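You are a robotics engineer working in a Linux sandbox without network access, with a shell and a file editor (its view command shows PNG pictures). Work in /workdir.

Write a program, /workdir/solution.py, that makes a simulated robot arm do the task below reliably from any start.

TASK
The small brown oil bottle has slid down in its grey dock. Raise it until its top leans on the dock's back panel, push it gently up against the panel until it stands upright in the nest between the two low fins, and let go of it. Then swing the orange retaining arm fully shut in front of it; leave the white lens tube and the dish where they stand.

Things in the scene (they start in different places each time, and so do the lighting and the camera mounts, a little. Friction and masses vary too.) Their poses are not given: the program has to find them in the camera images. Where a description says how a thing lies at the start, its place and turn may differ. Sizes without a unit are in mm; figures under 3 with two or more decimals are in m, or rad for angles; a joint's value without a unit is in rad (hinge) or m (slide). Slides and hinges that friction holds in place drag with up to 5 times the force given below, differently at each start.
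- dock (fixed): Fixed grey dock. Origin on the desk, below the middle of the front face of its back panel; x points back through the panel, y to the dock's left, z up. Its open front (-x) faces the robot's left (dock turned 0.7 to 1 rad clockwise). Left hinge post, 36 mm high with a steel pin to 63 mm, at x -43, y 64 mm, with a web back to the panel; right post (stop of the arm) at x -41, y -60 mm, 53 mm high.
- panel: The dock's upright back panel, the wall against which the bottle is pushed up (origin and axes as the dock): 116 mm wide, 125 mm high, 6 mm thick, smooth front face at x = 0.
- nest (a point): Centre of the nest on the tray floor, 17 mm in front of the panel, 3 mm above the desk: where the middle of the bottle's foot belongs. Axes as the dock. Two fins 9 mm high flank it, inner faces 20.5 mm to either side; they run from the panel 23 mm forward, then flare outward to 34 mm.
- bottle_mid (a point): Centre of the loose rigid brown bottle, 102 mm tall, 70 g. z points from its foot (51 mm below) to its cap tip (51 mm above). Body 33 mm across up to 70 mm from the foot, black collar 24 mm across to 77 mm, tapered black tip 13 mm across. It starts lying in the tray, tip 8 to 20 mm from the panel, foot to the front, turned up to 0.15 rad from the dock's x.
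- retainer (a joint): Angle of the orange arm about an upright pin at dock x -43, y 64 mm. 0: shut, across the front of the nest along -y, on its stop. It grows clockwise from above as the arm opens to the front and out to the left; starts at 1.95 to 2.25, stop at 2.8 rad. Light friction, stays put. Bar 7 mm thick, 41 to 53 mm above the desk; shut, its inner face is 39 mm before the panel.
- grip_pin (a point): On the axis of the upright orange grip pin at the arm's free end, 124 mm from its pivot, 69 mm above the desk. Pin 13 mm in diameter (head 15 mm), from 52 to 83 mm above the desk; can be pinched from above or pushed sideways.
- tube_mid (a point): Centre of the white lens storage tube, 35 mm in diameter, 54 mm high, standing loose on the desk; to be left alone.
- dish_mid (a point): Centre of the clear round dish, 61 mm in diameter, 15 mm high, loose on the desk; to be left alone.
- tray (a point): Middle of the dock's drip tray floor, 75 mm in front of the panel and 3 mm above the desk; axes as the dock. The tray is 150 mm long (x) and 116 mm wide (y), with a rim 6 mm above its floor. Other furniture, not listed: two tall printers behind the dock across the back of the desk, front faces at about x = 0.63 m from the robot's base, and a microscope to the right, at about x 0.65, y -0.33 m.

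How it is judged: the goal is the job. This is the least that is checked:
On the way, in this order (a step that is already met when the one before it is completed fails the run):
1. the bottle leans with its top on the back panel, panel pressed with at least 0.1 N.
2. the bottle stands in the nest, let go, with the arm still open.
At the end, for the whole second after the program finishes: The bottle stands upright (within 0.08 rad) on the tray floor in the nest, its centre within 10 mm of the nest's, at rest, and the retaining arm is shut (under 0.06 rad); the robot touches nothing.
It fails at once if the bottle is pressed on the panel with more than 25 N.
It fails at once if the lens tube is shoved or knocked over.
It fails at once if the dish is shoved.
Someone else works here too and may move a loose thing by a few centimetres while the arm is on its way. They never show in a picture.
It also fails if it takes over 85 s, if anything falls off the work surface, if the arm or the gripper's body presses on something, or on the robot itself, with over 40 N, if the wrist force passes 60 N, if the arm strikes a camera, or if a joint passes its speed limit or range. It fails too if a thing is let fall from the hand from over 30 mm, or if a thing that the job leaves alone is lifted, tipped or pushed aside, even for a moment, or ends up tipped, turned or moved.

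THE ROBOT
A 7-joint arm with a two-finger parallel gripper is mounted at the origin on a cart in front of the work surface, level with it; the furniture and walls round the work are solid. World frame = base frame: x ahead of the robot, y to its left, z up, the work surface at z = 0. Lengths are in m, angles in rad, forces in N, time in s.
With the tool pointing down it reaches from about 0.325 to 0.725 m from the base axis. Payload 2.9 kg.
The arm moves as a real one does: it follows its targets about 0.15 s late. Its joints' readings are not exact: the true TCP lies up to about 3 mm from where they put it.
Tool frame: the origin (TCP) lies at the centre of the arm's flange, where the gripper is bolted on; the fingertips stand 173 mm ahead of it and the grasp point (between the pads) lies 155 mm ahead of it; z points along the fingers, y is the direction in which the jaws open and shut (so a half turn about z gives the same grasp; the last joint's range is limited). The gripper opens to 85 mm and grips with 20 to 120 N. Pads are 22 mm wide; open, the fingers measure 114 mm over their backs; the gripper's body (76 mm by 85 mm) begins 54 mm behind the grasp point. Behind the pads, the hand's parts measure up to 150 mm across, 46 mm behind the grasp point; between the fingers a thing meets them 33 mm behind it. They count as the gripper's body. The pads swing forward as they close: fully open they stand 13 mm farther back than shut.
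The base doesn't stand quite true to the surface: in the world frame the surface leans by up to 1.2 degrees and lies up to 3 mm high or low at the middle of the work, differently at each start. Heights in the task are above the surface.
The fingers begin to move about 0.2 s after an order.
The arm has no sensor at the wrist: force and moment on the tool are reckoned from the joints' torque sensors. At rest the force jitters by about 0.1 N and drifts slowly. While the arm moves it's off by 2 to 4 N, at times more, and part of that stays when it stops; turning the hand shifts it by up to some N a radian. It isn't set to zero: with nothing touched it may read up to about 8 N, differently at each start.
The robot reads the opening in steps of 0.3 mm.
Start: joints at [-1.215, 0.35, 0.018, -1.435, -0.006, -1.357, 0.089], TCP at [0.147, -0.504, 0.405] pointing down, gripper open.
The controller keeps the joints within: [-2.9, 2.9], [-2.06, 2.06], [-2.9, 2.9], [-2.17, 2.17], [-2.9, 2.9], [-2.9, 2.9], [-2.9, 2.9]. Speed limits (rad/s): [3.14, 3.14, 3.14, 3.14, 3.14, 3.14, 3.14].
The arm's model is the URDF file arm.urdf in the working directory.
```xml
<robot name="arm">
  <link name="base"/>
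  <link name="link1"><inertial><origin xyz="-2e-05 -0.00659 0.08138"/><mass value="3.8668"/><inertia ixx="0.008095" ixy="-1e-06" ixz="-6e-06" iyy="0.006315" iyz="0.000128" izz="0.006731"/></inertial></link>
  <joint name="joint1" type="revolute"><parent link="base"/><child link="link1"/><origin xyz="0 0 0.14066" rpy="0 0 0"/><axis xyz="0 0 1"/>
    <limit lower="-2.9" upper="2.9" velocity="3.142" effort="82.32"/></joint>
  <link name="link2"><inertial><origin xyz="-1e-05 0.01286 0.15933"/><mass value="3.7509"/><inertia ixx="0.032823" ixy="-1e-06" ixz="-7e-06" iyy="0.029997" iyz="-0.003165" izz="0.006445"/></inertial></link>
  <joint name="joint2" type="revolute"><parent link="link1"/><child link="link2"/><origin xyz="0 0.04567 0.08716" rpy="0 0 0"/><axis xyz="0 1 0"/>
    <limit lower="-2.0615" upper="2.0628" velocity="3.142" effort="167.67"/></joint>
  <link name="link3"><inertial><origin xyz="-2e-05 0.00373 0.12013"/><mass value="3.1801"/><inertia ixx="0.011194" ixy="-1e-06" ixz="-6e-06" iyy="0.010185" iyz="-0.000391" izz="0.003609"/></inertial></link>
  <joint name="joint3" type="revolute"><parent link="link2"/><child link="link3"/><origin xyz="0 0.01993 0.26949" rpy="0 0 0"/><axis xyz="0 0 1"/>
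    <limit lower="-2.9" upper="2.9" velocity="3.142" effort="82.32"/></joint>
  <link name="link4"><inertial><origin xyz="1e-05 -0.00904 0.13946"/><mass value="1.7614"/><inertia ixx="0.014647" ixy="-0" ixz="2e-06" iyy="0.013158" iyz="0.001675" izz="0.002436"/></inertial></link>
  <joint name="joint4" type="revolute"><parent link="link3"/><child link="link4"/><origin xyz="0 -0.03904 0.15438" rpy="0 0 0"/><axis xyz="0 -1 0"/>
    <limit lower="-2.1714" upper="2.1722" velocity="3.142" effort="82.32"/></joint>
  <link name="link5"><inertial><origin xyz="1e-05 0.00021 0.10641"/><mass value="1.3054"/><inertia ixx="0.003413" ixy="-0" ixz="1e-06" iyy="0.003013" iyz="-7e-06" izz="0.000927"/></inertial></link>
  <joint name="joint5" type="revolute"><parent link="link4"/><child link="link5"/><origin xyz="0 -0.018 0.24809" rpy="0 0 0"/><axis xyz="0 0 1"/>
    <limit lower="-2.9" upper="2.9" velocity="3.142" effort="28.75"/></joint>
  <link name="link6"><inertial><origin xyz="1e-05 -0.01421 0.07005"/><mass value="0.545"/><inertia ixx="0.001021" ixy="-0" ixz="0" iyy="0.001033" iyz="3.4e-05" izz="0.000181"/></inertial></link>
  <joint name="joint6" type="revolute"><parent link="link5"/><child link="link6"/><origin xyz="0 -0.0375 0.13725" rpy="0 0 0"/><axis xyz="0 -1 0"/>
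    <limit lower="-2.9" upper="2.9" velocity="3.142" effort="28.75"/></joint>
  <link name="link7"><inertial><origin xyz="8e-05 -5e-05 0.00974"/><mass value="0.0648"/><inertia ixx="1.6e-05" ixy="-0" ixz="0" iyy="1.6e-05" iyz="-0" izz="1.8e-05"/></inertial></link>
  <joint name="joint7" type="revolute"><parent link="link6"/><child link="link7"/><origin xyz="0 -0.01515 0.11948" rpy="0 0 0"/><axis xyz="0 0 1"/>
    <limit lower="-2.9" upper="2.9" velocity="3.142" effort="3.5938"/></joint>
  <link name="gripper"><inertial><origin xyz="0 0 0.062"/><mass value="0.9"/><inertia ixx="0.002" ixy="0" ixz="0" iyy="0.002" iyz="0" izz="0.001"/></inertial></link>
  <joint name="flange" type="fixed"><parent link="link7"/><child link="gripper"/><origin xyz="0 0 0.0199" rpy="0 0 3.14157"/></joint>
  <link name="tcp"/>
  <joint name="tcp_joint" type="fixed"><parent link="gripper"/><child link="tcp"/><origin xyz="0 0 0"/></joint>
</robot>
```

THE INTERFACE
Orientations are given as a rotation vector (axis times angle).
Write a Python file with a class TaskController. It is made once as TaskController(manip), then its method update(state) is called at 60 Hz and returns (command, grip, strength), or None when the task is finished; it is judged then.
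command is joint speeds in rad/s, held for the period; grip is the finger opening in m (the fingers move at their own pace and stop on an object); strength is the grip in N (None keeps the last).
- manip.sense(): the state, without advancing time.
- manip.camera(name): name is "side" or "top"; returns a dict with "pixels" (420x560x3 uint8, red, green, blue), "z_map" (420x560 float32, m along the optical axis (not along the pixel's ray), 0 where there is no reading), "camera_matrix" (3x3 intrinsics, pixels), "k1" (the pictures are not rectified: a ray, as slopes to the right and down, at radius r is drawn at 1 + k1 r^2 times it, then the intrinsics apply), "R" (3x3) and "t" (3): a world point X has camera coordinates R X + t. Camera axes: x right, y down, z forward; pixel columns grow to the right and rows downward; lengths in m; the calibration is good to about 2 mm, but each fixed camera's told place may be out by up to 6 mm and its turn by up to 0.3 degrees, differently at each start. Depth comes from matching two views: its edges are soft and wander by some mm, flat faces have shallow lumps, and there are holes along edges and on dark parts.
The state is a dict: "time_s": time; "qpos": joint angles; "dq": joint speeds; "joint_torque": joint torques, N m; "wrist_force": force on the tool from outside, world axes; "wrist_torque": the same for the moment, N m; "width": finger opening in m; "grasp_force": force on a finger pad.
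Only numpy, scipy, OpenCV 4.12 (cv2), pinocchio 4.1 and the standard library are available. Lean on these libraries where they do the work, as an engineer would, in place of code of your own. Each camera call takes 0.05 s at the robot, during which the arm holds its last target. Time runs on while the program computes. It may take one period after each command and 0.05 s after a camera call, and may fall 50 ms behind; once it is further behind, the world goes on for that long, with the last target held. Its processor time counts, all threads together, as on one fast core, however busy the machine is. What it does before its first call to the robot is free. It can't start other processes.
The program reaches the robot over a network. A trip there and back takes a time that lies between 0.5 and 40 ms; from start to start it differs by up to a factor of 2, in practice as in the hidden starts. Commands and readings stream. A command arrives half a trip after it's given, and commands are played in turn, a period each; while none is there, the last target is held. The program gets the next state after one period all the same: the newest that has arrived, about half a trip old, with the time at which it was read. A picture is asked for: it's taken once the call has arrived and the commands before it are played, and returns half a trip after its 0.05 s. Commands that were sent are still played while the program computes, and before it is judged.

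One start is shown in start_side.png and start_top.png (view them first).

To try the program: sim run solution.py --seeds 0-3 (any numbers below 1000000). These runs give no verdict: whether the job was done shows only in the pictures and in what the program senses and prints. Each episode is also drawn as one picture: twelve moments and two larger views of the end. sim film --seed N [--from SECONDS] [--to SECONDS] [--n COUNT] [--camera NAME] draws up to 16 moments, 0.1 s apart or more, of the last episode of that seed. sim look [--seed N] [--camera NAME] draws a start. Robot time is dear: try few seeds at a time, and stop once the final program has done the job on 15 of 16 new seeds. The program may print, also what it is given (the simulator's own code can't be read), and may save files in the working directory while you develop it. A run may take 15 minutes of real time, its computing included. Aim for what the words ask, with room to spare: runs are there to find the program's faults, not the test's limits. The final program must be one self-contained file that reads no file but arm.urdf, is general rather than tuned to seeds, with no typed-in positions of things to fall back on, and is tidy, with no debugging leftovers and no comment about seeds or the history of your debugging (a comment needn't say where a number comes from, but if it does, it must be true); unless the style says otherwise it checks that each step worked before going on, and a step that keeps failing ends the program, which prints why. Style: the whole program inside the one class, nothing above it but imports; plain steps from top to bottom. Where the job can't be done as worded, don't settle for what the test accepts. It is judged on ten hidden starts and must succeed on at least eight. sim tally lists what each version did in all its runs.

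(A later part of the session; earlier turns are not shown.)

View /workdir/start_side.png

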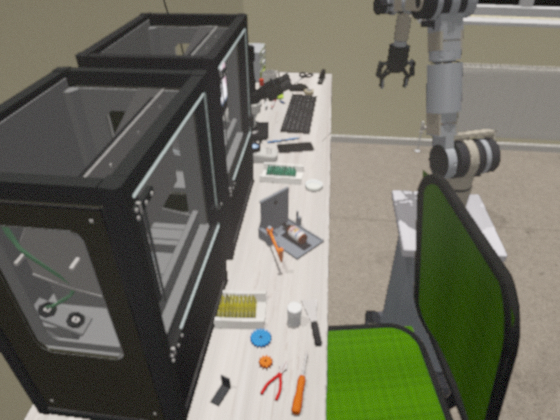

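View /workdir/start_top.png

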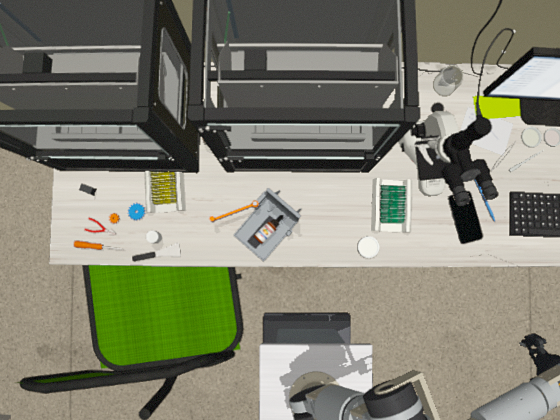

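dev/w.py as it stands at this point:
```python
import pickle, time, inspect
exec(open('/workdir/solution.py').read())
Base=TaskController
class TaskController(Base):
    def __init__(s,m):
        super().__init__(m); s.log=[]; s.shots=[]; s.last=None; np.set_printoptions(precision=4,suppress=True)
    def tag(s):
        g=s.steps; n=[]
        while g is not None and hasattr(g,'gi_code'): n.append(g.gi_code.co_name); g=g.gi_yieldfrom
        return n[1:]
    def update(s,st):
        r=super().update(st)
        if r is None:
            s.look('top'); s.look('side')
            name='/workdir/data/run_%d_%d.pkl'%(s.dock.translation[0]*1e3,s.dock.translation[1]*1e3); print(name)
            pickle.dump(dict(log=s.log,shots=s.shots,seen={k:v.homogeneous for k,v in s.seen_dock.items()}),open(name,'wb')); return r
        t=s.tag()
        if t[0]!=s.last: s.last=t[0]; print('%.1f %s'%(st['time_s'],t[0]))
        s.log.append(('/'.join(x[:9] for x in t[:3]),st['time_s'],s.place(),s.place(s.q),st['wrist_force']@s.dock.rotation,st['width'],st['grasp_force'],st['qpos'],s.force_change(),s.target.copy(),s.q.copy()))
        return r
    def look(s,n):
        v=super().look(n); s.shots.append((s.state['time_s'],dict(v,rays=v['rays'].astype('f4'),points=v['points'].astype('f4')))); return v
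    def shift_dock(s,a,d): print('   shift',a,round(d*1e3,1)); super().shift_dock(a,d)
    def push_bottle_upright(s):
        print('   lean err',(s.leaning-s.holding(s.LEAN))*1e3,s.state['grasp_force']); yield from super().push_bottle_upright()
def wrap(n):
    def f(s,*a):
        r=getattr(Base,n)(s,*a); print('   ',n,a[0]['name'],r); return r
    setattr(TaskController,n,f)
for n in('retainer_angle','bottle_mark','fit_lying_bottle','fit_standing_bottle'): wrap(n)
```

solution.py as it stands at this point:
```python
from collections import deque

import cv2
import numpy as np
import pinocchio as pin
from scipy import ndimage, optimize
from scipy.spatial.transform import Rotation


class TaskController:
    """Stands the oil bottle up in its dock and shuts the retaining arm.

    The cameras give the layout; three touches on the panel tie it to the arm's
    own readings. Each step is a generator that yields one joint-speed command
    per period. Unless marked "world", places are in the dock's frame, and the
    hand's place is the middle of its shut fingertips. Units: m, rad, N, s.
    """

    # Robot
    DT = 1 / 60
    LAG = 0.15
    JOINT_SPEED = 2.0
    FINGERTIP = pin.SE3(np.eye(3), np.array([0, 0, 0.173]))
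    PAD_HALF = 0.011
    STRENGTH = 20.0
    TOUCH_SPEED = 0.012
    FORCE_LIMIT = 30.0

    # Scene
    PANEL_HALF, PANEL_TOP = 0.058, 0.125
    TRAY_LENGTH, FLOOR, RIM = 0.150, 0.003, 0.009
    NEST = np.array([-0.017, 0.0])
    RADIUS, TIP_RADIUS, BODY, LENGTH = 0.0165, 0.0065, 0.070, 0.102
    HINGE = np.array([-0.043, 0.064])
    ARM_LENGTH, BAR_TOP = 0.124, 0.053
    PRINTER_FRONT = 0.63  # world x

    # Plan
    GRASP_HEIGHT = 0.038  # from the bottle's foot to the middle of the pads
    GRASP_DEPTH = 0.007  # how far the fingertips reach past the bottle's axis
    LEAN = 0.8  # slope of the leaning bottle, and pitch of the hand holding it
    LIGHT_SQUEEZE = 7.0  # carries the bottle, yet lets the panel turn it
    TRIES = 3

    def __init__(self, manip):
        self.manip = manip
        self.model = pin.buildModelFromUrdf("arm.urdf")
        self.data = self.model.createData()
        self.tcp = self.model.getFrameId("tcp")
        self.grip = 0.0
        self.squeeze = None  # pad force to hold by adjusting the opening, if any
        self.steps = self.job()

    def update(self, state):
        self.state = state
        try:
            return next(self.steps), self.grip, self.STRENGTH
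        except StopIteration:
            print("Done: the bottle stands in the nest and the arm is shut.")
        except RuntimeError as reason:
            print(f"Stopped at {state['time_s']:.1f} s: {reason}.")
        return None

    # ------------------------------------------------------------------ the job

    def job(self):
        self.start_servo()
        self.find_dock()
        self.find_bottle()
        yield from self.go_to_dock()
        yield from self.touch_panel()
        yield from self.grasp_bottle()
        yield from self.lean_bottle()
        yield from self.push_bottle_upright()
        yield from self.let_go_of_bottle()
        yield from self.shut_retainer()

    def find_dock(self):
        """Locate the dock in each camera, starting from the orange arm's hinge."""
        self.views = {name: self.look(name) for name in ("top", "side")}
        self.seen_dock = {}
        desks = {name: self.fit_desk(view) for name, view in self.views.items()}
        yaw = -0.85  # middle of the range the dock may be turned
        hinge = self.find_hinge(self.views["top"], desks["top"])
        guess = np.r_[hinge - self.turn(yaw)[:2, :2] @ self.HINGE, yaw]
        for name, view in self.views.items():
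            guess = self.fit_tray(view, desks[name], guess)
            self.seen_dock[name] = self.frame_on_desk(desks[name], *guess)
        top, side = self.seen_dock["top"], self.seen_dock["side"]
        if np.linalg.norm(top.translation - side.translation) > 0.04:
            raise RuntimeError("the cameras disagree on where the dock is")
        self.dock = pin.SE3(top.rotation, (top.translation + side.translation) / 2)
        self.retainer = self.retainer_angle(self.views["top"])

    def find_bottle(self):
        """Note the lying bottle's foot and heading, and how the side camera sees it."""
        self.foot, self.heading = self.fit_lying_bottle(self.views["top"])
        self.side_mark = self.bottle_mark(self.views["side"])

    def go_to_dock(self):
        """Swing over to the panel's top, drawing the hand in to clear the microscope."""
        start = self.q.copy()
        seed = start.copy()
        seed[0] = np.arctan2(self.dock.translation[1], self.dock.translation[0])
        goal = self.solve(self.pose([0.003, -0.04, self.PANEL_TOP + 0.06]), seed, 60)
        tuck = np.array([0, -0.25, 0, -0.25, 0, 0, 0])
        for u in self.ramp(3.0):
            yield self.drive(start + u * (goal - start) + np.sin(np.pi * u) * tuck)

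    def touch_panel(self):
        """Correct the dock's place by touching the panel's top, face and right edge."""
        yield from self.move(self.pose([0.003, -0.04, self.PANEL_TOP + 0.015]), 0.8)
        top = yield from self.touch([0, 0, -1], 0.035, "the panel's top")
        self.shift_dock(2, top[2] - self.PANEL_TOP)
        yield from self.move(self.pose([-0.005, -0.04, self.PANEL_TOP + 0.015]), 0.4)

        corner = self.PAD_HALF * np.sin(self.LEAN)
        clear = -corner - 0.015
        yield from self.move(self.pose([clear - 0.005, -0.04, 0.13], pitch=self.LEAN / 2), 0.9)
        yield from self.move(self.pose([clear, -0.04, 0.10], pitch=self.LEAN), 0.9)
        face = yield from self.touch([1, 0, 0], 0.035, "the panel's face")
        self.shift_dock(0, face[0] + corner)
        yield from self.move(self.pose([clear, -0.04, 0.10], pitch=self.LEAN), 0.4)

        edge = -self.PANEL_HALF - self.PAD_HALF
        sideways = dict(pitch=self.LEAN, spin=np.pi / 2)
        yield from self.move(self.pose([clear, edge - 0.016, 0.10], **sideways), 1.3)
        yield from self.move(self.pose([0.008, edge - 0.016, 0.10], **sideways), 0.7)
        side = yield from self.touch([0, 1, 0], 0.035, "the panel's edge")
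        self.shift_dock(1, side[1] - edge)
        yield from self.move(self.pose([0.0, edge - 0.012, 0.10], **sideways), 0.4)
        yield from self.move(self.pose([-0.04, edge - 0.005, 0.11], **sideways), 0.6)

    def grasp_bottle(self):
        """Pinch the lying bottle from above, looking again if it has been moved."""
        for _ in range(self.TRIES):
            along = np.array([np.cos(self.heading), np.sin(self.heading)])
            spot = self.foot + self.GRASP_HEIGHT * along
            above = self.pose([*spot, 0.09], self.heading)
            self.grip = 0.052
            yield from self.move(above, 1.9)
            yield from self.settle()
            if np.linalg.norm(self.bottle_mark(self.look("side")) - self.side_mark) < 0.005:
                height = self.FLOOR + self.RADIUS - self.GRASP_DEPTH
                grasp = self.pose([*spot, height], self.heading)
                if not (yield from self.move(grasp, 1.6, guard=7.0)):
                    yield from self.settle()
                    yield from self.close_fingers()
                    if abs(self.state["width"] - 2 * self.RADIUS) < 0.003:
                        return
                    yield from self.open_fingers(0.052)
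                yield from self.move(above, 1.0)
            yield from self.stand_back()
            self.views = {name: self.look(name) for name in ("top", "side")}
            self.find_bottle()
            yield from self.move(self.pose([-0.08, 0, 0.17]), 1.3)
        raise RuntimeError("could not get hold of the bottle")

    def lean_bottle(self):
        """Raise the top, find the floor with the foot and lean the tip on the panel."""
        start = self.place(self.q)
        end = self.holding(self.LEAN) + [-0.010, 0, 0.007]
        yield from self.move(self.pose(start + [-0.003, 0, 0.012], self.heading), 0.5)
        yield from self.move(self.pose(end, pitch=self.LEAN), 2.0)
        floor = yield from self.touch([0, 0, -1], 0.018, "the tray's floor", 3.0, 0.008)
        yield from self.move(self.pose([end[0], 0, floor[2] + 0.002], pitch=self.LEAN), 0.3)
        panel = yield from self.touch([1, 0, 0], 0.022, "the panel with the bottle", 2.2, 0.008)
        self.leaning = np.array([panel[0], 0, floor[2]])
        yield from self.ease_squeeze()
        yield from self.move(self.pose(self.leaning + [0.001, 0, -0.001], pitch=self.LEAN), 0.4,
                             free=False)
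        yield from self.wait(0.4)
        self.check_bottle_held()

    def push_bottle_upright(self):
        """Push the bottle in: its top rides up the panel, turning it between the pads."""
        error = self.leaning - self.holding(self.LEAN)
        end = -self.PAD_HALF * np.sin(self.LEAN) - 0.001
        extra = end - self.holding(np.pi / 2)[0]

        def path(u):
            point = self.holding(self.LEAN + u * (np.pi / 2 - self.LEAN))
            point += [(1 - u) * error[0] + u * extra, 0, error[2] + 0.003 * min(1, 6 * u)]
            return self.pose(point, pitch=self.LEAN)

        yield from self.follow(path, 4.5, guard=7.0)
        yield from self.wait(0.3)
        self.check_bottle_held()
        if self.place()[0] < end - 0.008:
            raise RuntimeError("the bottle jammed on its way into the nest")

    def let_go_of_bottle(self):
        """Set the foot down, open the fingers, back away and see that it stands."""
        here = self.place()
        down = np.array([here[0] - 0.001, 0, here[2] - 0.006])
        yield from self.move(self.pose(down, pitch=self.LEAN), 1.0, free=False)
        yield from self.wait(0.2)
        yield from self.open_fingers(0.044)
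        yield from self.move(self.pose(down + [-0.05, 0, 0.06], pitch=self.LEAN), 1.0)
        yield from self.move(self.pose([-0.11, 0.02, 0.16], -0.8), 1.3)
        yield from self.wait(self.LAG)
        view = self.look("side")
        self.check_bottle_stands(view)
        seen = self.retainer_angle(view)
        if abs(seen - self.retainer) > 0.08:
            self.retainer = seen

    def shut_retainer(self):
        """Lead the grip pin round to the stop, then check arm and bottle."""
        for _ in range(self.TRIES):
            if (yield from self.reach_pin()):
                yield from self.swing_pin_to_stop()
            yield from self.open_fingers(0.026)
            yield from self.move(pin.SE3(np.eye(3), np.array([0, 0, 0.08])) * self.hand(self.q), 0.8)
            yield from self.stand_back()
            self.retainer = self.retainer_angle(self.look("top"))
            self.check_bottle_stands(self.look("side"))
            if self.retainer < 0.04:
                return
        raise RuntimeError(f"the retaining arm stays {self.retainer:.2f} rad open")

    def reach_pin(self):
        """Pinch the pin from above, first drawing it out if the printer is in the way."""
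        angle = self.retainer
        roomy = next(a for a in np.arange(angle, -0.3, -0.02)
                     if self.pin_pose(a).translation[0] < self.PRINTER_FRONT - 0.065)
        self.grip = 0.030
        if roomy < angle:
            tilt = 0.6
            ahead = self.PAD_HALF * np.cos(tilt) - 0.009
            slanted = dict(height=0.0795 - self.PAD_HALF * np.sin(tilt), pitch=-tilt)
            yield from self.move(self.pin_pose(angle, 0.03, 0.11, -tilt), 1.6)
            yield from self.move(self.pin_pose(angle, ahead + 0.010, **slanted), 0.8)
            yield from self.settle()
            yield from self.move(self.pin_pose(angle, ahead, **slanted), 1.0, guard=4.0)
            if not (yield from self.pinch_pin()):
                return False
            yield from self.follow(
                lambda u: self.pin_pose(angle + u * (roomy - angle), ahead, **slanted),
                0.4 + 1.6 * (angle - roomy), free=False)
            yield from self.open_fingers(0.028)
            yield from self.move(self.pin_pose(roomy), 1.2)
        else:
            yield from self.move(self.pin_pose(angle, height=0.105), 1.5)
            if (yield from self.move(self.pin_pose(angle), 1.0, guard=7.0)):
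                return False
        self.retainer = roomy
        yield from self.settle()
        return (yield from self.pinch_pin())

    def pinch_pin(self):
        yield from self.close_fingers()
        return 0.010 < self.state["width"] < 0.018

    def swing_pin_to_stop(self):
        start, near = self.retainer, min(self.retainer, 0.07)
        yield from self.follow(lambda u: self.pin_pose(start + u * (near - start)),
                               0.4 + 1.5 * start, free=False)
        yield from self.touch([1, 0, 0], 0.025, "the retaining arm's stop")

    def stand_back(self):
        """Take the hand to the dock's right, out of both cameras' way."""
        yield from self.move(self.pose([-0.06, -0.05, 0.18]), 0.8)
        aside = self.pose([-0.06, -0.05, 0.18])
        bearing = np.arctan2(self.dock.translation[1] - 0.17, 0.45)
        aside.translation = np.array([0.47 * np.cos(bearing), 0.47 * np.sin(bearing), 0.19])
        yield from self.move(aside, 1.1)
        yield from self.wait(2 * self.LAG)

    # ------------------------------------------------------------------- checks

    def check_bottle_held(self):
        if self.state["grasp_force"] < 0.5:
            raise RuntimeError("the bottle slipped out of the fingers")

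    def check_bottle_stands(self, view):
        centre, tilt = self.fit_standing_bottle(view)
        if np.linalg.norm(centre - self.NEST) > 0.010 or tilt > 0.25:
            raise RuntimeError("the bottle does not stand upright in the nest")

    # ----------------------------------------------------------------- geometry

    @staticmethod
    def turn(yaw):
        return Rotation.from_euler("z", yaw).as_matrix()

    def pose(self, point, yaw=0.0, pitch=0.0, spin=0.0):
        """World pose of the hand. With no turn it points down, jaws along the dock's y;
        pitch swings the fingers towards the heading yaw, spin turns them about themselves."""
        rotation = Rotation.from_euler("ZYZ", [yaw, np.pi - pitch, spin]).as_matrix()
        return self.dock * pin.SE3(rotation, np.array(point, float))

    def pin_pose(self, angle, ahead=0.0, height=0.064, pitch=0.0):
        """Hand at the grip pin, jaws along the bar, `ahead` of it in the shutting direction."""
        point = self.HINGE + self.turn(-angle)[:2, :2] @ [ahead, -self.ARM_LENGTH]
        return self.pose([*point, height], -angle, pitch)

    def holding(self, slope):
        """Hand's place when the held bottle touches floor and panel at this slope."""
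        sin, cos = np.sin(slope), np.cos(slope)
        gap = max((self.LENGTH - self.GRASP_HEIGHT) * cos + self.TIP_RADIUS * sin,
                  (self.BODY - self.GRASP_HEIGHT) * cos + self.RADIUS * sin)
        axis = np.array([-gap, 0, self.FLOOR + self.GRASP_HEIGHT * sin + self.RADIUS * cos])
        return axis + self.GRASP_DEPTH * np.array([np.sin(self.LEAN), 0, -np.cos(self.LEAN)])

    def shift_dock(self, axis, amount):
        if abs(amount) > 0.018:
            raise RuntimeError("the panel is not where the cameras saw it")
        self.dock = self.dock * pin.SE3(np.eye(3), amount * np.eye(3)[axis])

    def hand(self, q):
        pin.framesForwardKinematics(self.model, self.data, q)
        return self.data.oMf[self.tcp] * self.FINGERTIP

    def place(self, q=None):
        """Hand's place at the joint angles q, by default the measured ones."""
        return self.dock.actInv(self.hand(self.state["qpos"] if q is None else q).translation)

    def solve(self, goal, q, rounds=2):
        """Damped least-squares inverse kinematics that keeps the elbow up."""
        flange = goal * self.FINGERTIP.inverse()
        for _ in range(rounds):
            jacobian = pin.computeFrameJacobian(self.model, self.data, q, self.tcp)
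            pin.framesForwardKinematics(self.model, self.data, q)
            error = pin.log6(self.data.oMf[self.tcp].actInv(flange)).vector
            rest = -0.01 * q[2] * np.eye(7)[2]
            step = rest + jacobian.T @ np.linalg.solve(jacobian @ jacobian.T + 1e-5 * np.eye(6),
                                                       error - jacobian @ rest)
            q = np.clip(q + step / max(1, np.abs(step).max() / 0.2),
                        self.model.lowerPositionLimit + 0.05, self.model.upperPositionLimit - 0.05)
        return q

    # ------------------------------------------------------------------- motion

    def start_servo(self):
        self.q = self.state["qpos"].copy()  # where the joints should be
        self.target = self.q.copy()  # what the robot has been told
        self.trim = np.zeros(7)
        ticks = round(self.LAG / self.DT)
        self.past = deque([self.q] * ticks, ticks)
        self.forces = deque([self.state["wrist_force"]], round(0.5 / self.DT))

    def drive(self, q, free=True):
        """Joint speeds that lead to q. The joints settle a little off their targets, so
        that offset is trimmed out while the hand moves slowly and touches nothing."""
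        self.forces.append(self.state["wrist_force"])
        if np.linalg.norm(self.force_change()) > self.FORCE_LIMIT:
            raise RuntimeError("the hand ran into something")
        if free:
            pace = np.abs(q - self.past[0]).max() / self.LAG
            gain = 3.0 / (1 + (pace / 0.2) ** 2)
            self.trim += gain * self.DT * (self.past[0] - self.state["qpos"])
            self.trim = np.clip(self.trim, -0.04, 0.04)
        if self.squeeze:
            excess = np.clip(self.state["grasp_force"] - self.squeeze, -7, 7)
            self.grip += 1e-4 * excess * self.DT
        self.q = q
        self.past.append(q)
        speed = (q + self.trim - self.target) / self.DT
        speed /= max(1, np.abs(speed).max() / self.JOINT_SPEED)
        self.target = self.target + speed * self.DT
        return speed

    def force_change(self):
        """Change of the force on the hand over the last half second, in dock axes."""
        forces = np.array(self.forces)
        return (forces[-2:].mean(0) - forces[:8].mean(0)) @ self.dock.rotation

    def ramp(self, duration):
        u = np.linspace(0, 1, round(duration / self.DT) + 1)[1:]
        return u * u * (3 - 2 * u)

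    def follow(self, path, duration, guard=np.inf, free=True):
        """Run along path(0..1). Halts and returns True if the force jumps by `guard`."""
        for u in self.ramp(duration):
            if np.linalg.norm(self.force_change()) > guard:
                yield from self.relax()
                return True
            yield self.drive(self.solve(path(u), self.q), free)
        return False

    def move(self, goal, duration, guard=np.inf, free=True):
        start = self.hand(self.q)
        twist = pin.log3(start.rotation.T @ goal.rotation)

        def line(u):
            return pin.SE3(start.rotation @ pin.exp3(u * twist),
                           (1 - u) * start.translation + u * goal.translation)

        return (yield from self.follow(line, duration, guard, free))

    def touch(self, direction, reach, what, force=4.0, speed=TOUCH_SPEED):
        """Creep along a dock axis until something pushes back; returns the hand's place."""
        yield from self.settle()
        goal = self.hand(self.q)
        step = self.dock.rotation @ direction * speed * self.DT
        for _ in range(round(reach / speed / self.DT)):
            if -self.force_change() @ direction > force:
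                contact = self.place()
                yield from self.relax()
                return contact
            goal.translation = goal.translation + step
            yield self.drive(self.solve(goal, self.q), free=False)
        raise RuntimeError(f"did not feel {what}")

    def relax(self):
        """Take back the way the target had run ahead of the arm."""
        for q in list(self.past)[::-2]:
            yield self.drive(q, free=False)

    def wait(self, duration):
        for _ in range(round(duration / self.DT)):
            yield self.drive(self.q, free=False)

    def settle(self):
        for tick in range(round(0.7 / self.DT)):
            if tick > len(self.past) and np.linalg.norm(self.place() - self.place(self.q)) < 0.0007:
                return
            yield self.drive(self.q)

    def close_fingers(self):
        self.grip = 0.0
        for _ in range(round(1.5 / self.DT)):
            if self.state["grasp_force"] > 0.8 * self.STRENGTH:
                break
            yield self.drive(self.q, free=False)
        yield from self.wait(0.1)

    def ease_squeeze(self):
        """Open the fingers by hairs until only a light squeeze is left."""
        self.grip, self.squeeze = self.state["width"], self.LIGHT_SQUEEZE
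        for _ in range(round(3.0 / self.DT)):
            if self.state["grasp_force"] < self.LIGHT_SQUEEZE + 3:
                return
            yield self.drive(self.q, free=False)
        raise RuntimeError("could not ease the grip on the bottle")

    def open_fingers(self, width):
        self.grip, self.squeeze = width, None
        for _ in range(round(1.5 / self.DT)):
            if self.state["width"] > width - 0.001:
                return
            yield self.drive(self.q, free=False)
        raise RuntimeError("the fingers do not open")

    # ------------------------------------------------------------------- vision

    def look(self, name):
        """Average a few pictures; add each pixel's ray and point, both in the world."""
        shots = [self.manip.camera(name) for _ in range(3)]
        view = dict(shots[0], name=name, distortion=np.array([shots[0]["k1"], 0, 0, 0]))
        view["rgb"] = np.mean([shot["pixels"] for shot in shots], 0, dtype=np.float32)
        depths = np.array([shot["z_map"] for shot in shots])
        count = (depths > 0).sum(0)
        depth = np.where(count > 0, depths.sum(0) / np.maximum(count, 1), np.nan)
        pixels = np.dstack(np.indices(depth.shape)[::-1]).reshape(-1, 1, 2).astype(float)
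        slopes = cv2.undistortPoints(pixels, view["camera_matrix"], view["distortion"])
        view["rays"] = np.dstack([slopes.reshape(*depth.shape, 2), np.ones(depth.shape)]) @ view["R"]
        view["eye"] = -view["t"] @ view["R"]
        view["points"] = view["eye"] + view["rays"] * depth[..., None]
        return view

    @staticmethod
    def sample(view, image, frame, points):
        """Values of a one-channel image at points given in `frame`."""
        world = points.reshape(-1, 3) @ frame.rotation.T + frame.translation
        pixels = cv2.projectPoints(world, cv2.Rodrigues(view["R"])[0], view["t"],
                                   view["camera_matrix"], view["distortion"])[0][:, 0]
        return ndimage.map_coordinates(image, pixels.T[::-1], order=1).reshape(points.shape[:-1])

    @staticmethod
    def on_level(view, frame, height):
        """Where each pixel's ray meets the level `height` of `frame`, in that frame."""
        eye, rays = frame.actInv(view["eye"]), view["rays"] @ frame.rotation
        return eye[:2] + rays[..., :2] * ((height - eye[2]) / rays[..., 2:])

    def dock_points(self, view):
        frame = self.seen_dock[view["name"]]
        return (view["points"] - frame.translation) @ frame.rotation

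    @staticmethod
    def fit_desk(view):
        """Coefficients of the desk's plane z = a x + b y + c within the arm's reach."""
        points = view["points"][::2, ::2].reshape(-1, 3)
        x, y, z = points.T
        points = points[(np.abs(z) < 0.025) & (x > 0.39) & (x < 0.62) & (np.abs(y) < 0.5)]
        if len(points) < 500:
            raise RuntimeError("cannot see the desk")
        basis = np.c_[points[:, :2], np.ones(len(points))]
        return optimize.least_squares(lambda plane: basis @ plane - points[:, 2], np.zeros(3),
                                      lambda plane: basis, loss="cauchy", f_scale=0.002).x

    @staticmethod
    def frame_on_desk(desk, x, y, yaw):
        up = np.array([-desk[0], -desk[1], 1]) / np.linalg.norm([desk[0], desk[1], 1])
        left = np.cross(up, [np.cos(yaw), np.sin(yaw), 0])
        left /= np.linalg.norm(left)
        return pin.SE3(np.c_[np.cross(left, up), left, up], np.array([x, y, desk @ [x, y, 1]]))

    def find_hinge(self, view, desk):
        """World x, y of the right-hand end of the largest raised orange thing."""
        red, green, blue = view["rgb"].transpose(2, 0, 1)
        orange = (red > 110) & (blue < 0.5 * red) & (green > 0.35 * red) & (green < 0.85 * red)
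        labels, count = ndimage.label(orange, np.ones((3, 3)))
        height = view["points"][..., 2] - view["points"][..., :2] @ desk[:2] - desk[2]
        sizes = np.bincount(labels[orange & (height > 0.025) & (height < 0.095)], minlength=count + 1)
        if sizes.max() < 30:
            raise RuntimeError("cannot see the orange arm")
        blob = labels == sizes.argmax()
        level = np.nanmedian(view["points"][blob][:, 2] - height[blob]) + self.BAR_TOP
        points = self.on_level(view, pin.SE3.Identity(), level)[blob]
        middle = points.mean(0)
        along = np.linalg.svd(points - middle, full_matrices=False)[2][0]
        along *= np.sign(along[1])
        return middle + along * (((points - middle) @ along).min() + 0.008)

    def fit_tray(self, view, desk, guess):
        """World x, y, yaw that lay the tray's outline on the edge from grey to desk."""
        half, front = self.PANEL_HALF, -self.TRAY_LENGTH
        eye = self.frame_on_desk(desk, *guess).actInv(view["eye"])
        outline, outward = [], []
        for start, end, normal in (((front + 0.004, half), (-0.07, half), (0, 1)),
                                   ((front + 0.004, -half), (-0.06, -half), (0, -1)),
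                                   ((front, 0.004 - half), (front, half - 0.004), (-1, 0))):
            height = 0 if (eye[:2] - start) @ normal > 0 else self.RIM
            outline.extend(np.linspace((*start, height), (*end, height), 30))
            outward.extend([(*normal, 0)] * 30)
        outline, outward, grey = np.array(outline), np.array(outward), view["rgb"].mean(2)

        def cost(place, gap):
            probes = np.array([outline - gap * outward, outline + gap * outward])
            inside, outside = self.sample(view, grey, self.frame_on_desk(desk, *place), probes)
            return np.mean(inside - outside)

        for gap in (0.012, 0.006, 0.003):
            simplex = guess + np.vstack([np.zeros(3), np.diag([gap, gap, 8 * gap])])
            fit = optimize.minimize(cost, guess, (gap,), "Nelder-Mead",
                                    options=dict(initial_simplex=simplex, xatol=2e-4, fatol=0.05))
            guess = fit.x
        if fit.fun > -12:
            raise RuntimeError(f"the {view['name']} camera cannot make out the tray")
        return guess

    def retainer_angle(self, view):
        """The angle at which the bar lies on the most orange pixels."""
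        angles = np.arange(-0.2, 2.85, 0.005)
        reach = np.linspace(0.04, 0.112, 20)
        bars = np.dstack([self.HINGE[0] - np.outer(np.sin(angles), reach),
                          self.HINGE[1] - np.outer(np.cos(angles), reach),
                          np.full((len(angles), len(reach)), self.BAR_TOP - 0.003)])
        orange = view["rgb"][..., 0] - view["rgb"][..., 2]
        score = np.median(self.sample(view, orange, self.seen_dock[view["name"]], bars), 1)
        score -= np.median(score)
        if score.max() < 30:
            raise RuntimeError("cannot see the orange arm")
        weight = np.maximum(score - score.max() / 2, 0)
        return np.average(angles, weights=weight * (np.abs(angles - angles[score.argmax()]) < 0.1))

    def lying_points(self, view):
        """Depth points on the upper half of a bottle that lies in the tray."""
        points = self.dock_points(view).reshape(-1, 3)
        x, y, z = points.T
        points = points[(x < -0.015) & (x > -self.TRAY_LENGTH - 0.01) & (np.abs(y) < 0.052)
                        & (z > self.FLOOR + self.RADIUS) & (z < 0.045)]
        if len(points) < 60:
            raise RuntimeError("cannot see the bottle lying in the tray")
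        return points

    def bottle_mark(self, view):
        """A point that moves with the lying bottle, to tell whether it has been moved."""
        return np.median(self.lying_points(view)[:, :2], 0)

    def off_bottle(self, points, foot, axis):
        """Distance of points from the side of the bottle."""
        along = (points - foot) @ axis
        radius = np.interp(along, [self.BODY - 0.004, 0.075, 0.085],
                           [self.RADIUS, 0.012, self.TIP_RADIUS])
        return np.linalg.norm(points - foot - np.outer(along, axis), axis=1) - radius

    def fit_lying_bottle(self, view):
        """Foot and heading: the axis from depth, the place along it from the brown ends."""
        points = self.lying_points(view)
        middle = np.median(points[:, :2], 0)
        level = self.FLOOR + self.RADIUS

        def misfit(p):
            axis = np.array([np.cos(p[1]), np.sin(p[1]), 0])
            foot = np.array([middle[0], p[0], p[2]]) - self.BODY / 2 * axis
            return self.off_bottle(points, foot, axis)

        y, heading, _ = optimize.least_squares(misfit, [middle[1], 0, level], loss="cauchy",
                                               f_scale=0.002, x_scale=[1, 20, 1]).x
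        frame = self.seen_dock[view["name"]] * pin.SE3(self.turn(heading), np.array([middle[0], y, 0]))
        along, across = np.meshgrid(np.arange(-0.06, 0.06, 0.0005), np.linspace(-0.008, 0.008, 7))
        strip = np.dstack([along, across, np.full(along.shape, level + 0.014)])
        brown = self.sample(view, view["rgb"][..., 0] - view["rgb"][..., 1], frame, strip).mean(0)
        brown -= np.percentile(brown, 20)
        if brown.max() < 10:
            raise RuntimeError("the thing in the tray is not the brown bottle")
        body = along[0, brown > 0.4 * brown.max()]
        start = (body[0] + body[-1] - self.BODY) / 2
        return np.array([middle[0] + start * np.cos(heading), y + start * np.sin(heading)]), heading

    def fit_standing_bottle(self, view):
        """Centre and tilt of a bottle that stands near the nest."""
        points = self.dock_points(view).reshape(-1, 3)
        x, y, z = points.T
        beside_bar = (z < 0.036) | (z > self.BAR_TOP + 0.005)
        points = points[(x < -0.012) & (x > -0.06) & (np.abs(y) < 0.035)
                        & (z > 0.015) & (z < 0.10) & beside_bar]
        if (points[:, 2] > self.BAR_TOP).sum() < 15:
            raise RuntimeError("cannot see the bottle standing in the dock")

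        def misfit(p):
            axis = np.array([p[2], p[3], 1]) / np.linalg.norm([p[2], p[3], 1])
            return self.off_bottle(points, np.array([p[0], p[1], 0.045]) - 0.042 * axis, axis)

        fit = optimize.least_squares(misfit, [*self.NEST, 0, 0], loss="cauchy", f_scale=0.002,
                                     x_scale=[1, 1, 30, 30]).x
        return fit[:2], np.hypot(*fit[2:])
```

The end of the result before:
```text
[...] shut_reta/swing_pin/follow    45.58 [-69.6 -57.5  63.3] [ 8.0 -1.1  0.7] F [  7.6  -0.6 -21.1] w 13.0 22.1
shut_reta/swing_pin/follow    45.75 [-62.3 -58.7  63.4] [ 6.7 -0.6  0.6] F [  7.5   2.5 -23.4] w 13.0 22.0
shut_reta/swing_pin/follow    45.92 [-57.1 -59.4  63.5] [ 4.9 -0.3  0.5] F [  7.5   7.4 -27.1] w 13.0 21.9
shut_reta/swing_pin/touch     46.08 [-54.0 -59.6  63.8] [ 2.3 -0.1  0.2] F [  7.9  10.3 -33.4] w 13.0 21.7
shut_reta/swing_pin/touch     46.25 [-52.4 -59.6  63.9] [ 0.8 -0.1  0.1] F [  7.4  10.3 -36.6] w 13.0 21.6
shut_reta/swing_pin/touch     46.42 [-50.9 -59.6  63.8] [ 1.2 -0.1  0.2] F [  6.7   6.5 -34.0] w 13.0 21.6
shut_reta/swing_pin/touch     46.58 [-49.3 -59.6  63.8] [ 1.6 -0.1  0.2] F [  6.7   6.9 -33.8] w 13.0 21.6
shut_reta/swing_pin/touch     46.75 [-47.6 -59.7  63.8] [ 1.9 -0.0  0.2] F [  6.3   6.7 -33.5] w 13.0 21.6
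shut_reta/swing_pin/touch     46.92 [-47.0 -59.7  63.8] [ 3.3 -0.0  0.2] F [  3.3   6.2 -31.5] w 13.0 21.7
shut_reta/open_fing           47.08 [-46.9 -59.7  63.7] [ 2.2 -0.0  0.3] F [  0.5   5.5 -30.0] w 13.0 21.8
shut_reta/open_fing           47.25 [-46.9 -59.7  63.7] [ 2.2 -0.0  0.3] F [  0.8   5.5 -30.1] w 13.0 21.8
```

```bash
cd /workdir; sim film --seed 0 --from 28 --to 37 --n 10 --camera top; sim film --seed 0 --from 28 --to 37 --n 4 --camera side; ls -la pics; python3 -c "
import cv2,glob
for f in glob.glob('pics/*'): print(f,cv2.imread(f).shape)"
cat > dev/id.py <<'E'
import pickle,sys,numpy as np
from scipy.optimize import least_squares
np.set_printoptions(precision=1,suppress=True,linewidth=200)
for f in sys.argv[1:]:
  L=pickle.load(open(f,'rb'))['log'];L=[l for l in L if l[1]<26]
  t=np.array([l[1] for l in L]);q=np.array([l[7] for l in L]);tg=np.array([l[9] for l in L]);gf=np.array([l[6] for l in L])
  for j in range(7):
    def sim(p):
        u=np.interp(t-p[0],t,tg[:,j]);y=np.empty_like(u);x=u[0];z=u[0]
        for i in range(len(u)):
            z+=(u[i]-z)*(1-np.exp(-1/60/p[1]))
            x=min(max(x,z-p[2]),z+p[2]);y[i]=x
        return y
    def res(p):
        e=sim(p)-q[:,j]; A=np.c_[np.ones(len(t)),np.sin(q[:,1]),np.sin(q[:,1]-q[:,3])]
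        k=t>1.0; c=np.linalg.lstsq(A[k],e[k],rcond=None)[0]; res.c=(A@c)[k]; return (e-A@c)[k]
    r=least_squares(res,[.08,.07,.003],bounds=([0,.005,0],[.3,.3,.03]),x_scale=[.01,.01,.001],diff_step=1e-2)
    print(j+1,'delay,tau,dead',r.x*1e3,'rms',round(r.fun.std()*1e3,2),'bias range',np.array([res.c.min(),res.c.max()])*1e3)
E
python3 dev/id.py data/run_521_132.pkl
```

```text
picture: /workdir/pics/part_0_0.png
picture: /workdir/pics/part_1_0.png
total 3388
drwxr-xr-x 2 agent agent   4096 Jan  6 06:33 .
drwxr-xr-x 5 agent agent   4096 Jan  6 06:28 ..
-rw-r--r-- 1 agent agent 832310 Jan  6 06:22 film_13_0.png
-rw-r--r-- 1 agent agent 857924 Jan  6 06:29 film_14_0.png
-rw-r--r-- 1 agent agent 866348 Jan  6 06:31 film_15_0.png
-rw-r--r-- 1 agent agent 331986 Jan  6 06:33 part_0_0.png
-rw-r--r-- 1 agent agent 559002 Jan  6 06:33 part_1_0.png
pics/film_13_0.png (1125, 1200, 3)
pics/part_0_0.png (675, 1200, 3)
pics/film_14_0.png (1125, 1200, 3)
pics/film_15_0.png (1125, 1200, 3)
pics/part_1_0.png (900, 1200, 3)
1 delay,tau,dead [146.1  27.2   1.2] rms 2.26 bias range [-0.2  5.5]
2 delay,tau,dead [104.6  85.9   1.5] rms 2.1 bias range [5.1 7.8]
3 delay,tau,dead [ 79.8 100.4   0.7] rms 1.36 bias range [2.6 5.1]
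4 delay,tau,dead [98.9 84.4  1.7] rms 2.27 bias range [-7.5 -5.6]
5 delay,tau,dead [84.3 95.1  0.8] rms 1.32 bias range [-0.1  0.6]
6 delay,tau,dead [90.1 87.4  1. ] rms 2.02 bias range [0.3 3. ]
7 delay,tau,dead [96.1 75.6  0. ] rms 2.94 bias range [0.1 4.5]
```

View /workdir/pics/part_1_0.png

```bash
cd /workdir; cat > dev/plot.py <<'E'
import pickle,sys,numpy as np,cv2
L=pickle.load(open(sys.argv[1],'rb'))['log'];t0,t1=map(float,sys.argv[2:4]);L=[l for l in L if t0<l[1]<t1]
t=np.array([l[1] for l in L]);q=np.array([l[7] for l in L]);tg=np.array([l[9] for l in L]);r=np.array([l[10] for l in L])
img=np.full((7*190,1800,3),255,np.uint8);X=(t-t0)/(t1-t0)*1800
for j in range(7):
    d=lambda a:np.mean([np.interp(t-k,t,a[:,j]) for k in(.1,.15,.2,.25)],0)
    y0=95+190*j
    for g in(-10,-5,0,5,10): cv2.line(img,(0,y0+g*7),(1800,y0+g*7),(200,200,200) if g else(0,0,0))
    for v,c in(((d(tg)-q[:,j])*1e3,(0,0,255)),(np.tanh(np.gradient(d(tg),t)/.05)*10,(0,170,0)),((d(r)-q[:,j])*1e3,(255,0,0))):
        cv2.polylines(img,[np.c_[X,y0-np.clip(v,-13,13)*7].astype(np.int32)],False,c)
for s in range(int(t0),int(t1)+1): cv2.putText(img,str(s),(int((s-t0)/(t1-t0)*1800),12),0,.5,0)
cv2.imwrite('dev/v.png',img)
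E
python3 dev/plot.py data/run_521_132.pkl 3 29
```

View /workdir/dev/v.png

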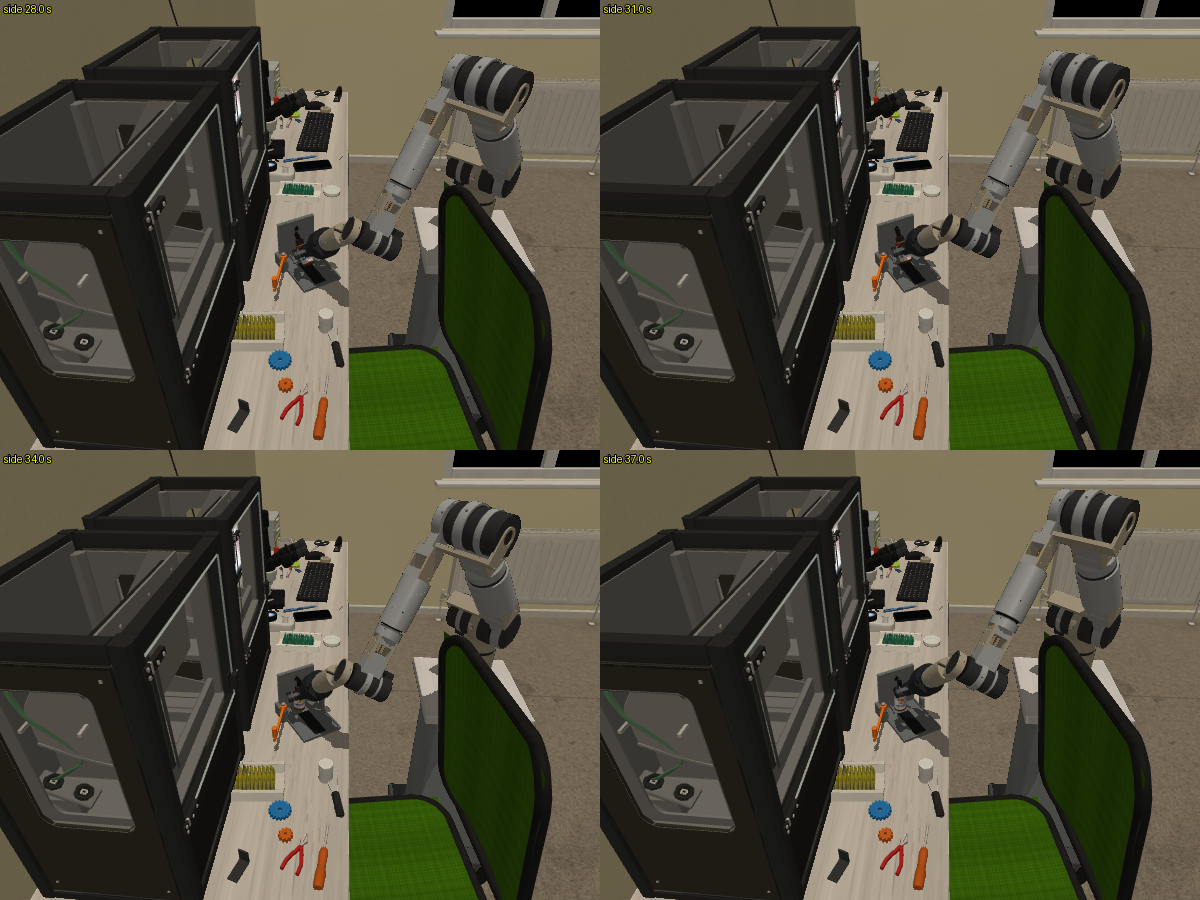

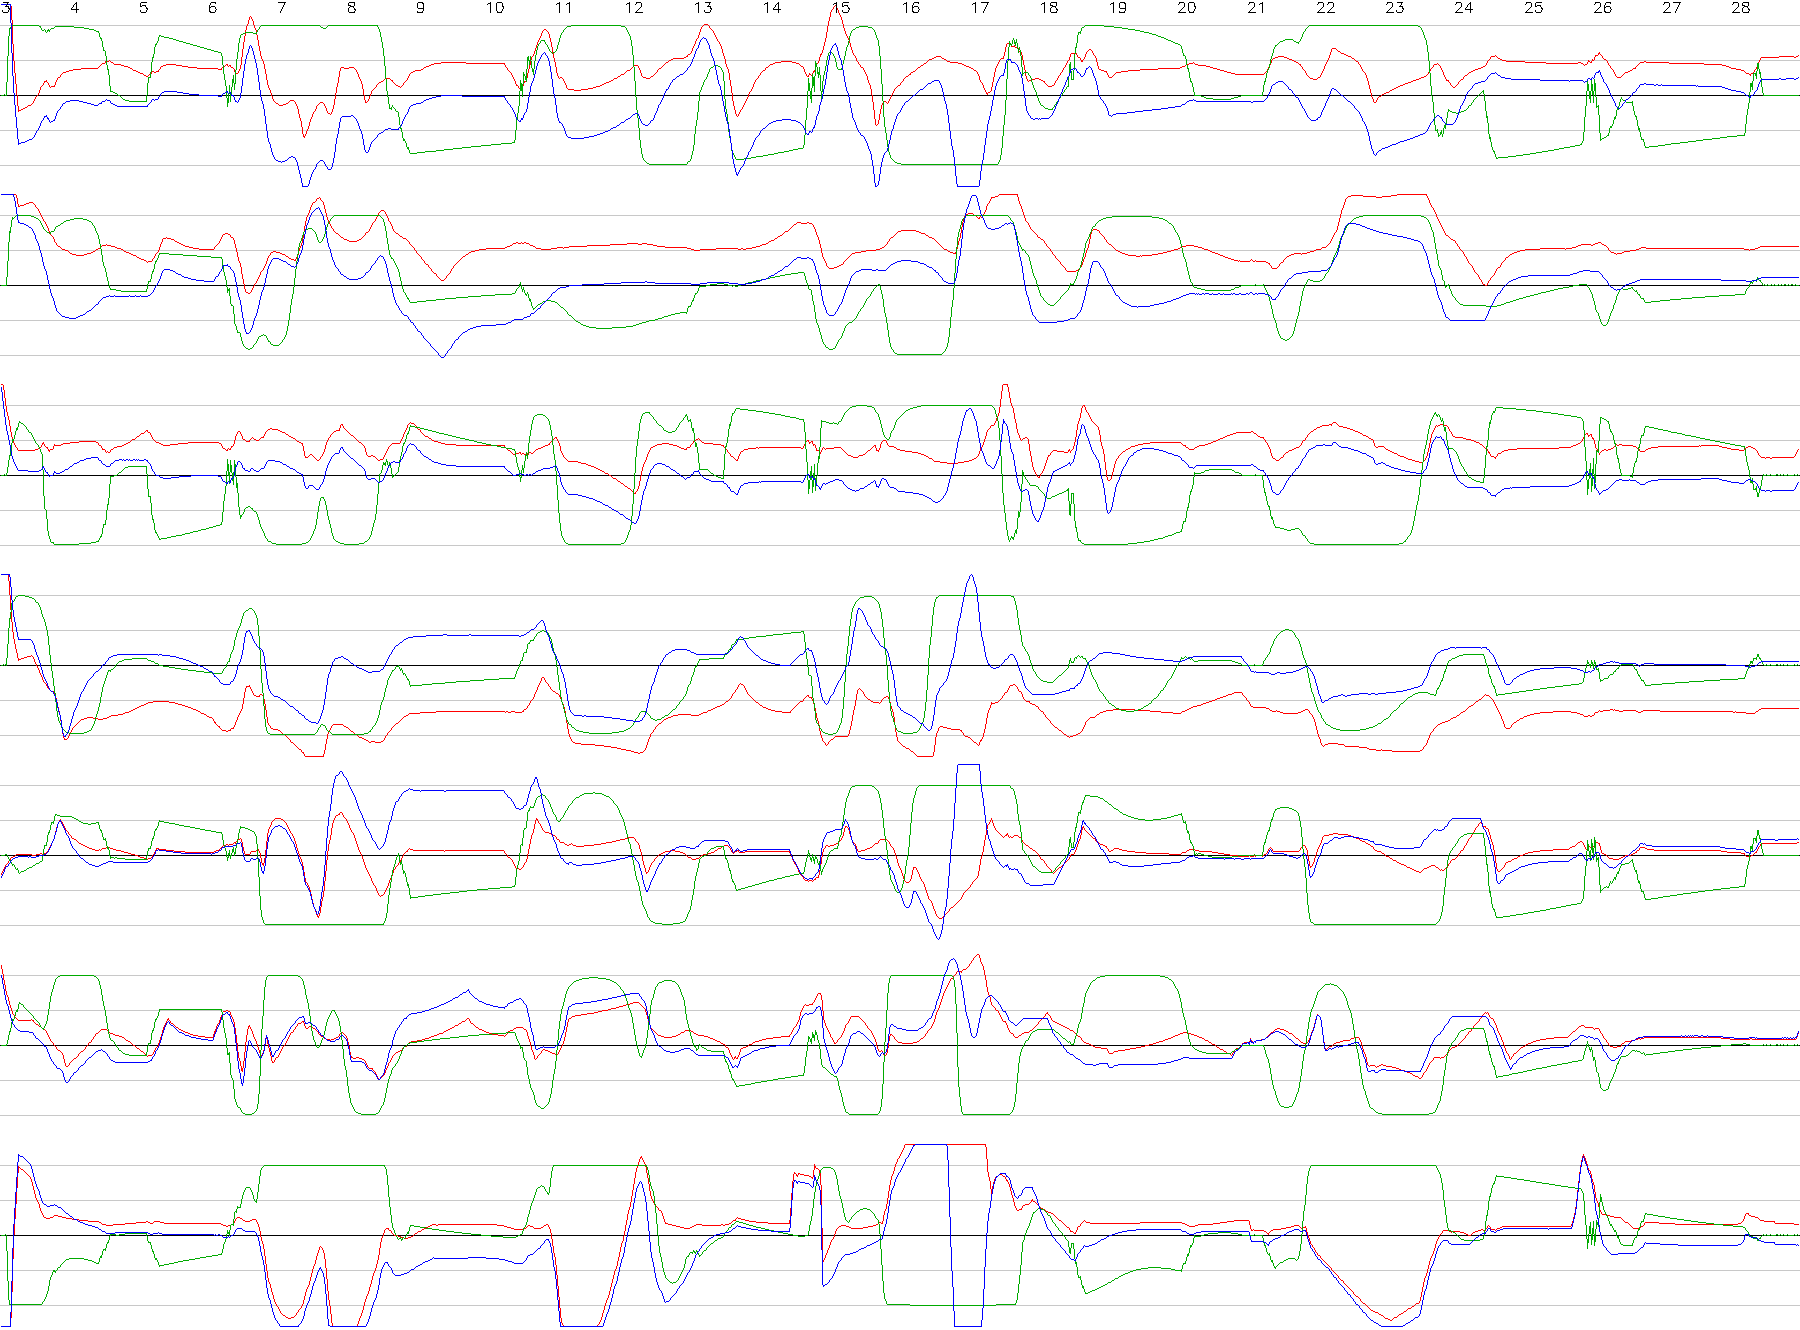

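```bash
cd /workdir; python3 - <<'E'
s=open('solution.py').read()
def rep(a,b,n=1):
    global s
    assert s.count(a)>=1,a
    s=s.replace(a,b)
def between(a,b,new):
    global s
    i=s.index(a);j=s.index(b,i);s=s[:i]+new+s[j:]
rep("    LAG = 0.15\n","    LAG = 0.17\n    START = np.array([-1.215, 0.35, 0.018, -1.435, -0.006, -1.357, 0.089])\n")
rep("JOINT_SPEED = 2.0","JOINT_SPEED = 2.5")
rep("GRASP_DEPTH = 0.007","GRASP_DEPTH = 0.010")
rep("""self.state["qpos"].copy()  # where""","""self.START.copy()  # where""")
rep("gain = 3.0 / (1 + (pace / 0.2) ** 2)","gain = 0.5 / (1 + (pace / 0.1) ** 2)")
rep("-0.04, 0.04)","-0.01, 0.01)")
rep("self.leaning + [0.001, 0, -0.001]","self.leaning + [0.001, 0, 0]")
between("    def shut_retainer","    def stand_back",'''    def shut_retainer(self):
        """Push the grip pin round to the stop, then check arm and bottle."""
        for _ in range(self.TRIES):
            if (yield from self.draw_pin_from_printer()):
                yield from self.push_pin_to_stop()
            yield from self.stand_back()
            self.retainer = self.retainer_angle(self.look("top"))
            self.check_bottle_stands(self.look("side"))
            if self.retainer < 0.04:
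                return
        raise RuntimeError(f"the retaining arm stays {self.retainer:.2f} rad open")

    def draw_pin_from_printer(self):
        """If the printer leaves the hand no room behind the pin, pinch the pin's head
        with the corners of the slanted fingers and draw it out. True if there is room."""
        angle = self.retainer
        roomy = next(a for a in np.arange(angle, -0.3, -0.02)
                     if self.pin_pose(a, self.BEHIND).translation[0] < self.PRINTER_FRONT - 0.055)
        if roomy == angle:
            return True
        tilt = 0.6
        ahead = self.PAD_HALF * np.cos(tilt) - 0.009
        slanted = dict(height=0.0795 - self.PAD_HALF * np.sin(tilt), pitch=-tilt)
        self.grip = 0.032
        yield from self.move(self.pin_pose(angle, 0.03, 0.11, -tilt), 1.6)
        yield from self.move(self.pin_pose(angle, ahead + 0.010, **slanted), 0.8)
        yield from self.settle()
        yield from self.move(self.pin_pose(angle, ahead, **slanted), 0.9, guard=4.0)
        yield from self.wait(self.LAG)
        yield from self.close_fingers()
        held = 0.010 < self.state["width"] < 0.018
        if held:
            yield from self.follow(
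                lambda u: self.pin_pose(angle + u * (roomy - angle), ahead, **slanted),
                0.5 + 1.4 * (angle - roomy), free=False)
            yield from self.wait(self.LAG)
            self.retainer = roomy
        yield from self.open_fingers(0.030)
        yield from self.move(self.pin_pose(self.retainer, 0.015, 0.105, -tilt), 0.6)
        return held

    def push_pin_to_stop(self):
        """Come down behind the pin and push it round in the notch between the fingers."""
        start, near = self.retainer, min(self.retainer, 0.08)
        contact = -self.PAD_HALF - self.PIN_RADIUS
        self.grip = 0.005
        yield from self.move(self.pin_pose(start, self.BEHIND, 0.105), 1.4)
        if not (yield from self.move(self.pin_pose(start, self.BEHIND), 0.9, guard=7.0)):
            yield from self.follow(
                lambda u: self.pin_pose(start + u * (near - start), contact + (1 - u) * (self.BEHIND - contact)),
                0.5 + 1.4 * start, guard=12.0)
            yield from self.touch([1, 0, 0], 0.025, "the retaining arm's stop")
        hand = self.hand(self.q)
        yield from self.move(hand * pin.SE3(np.eye(3), np.array([0.006, 0, 0])), 0.3)
        yield from self.move(hand * pin.SE3(np.eye(3), np.array([0.012, 0, -0.07])), 0.7)

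''')
rep("    ARM_LENGTH, BAR_TOP = 0.124, 0.053","    ARM_LENGTH, BAR_TOP, PIN_RADIUS = 0.124, 0.053, 0.0075")
rep("    TRIES = 3","    BEHIND = -0.028  # where the fingers come down, along the grip pin's way\n    TRIES = 3")
open('solution.py','w').write(s)
s=open('dev/w.py').read()
rep("s.q.copy()))","s.q.copy(),(st['wrist_torque'])@s.dock.rotation,s.dock.actInv(s.hand(st['qpos'])*s.FINGERTIP.inverse()).translation.copy()))")
open('dev/w.py','w').write(s)
E
cat >> dev/pl.py <<'E'
if len(sys.argv)>5:
    b=min(L,key=lambda l:abs(l[1]-float(sys.argv[5])))
    for l in L[::k]:
        if t0<=l[1]<=t1:
            F=l[4]-b[4];M=l[11]-b[11]+np.cross(l[12],F)  # about the dock origin
            print('%5.2f'%l[1],l[2]*1e3,F,'line height at x=0: %.0f'%(M[1]/F[0]*1e3))
E
sim run dev/w.py --seeds 1-2
```

```text
seed 1: ran (31.31 s, 0.21 s of it while the program computed)
  peaks (forces smoothed over 0.04 s; joint_speed as a share of its limit): {'wrist_N': 12.39, 'joint_speed': 0.75}
  printed:
        retainer_angle top 2.0042265804534294
        fit_lying_bottle top (array([-0.1205,  0.0059]), np.float64(-0.19300254298499042))
        bottle_mark side [-0.0855  0.0028]
    0.0 go_to_dock
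    3.4 touch_panel
       shift 2 3.3
       shift 0 8.3
       shift 1 -4.9
    16.1 grasp_bottle
        bottle_mark side [-0.0842  0.0025]
    21.1 lean_bottle
    Stopped at 29.5 s: the bottle slipped out of the fingers.
    /workdir/data/run_603_95.pkl
seed 2: ran (44.63 s, 0.21 s of it while the program computed)
  peaks (forces smoothed over 0.04 s; joint_speed as a share of its limit): {'wrist_N': 45.47, 'joint_speed': 0.79}
  printed:
        retainer_angle top 2.2549320780221414
        fit_lying_bottle top (array([-0.1215,  0.0023]), np.float64(-0.03278029074073582))
        bottle_mark side [-0.0873  0.0029]
    0.0 go_to_dock
    3.5 touch_panel
       shift 2 5.7
       shift 0 3.0
       shift 1 -9.1
    15.0 grasp_bottle
        bottle_mark side [-0.0861  0.0024]
    19.8 lean_bottle
       lean err [ 0.8897  0.     -3.2837] 5.023111919872463
    28.1 push_bottle_upright
    32.9 let_go_of_bottle
        fit_standing_bottle side (array([-0.0176,  0.0007]), np.float64(0.053205076242223676))
        retainer_angle side 2.2693207133600932
    36.9 shut_retainer
    Stopped at 42.9 s: the hand ran into something.
    /workdir/data/run_600_0.pkl
seed 1 drawn, picture: /workdir/pics/film_17_1.png
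seed 2 drawn, picture: /workdir/pics/film_17_2.png
2 run
```

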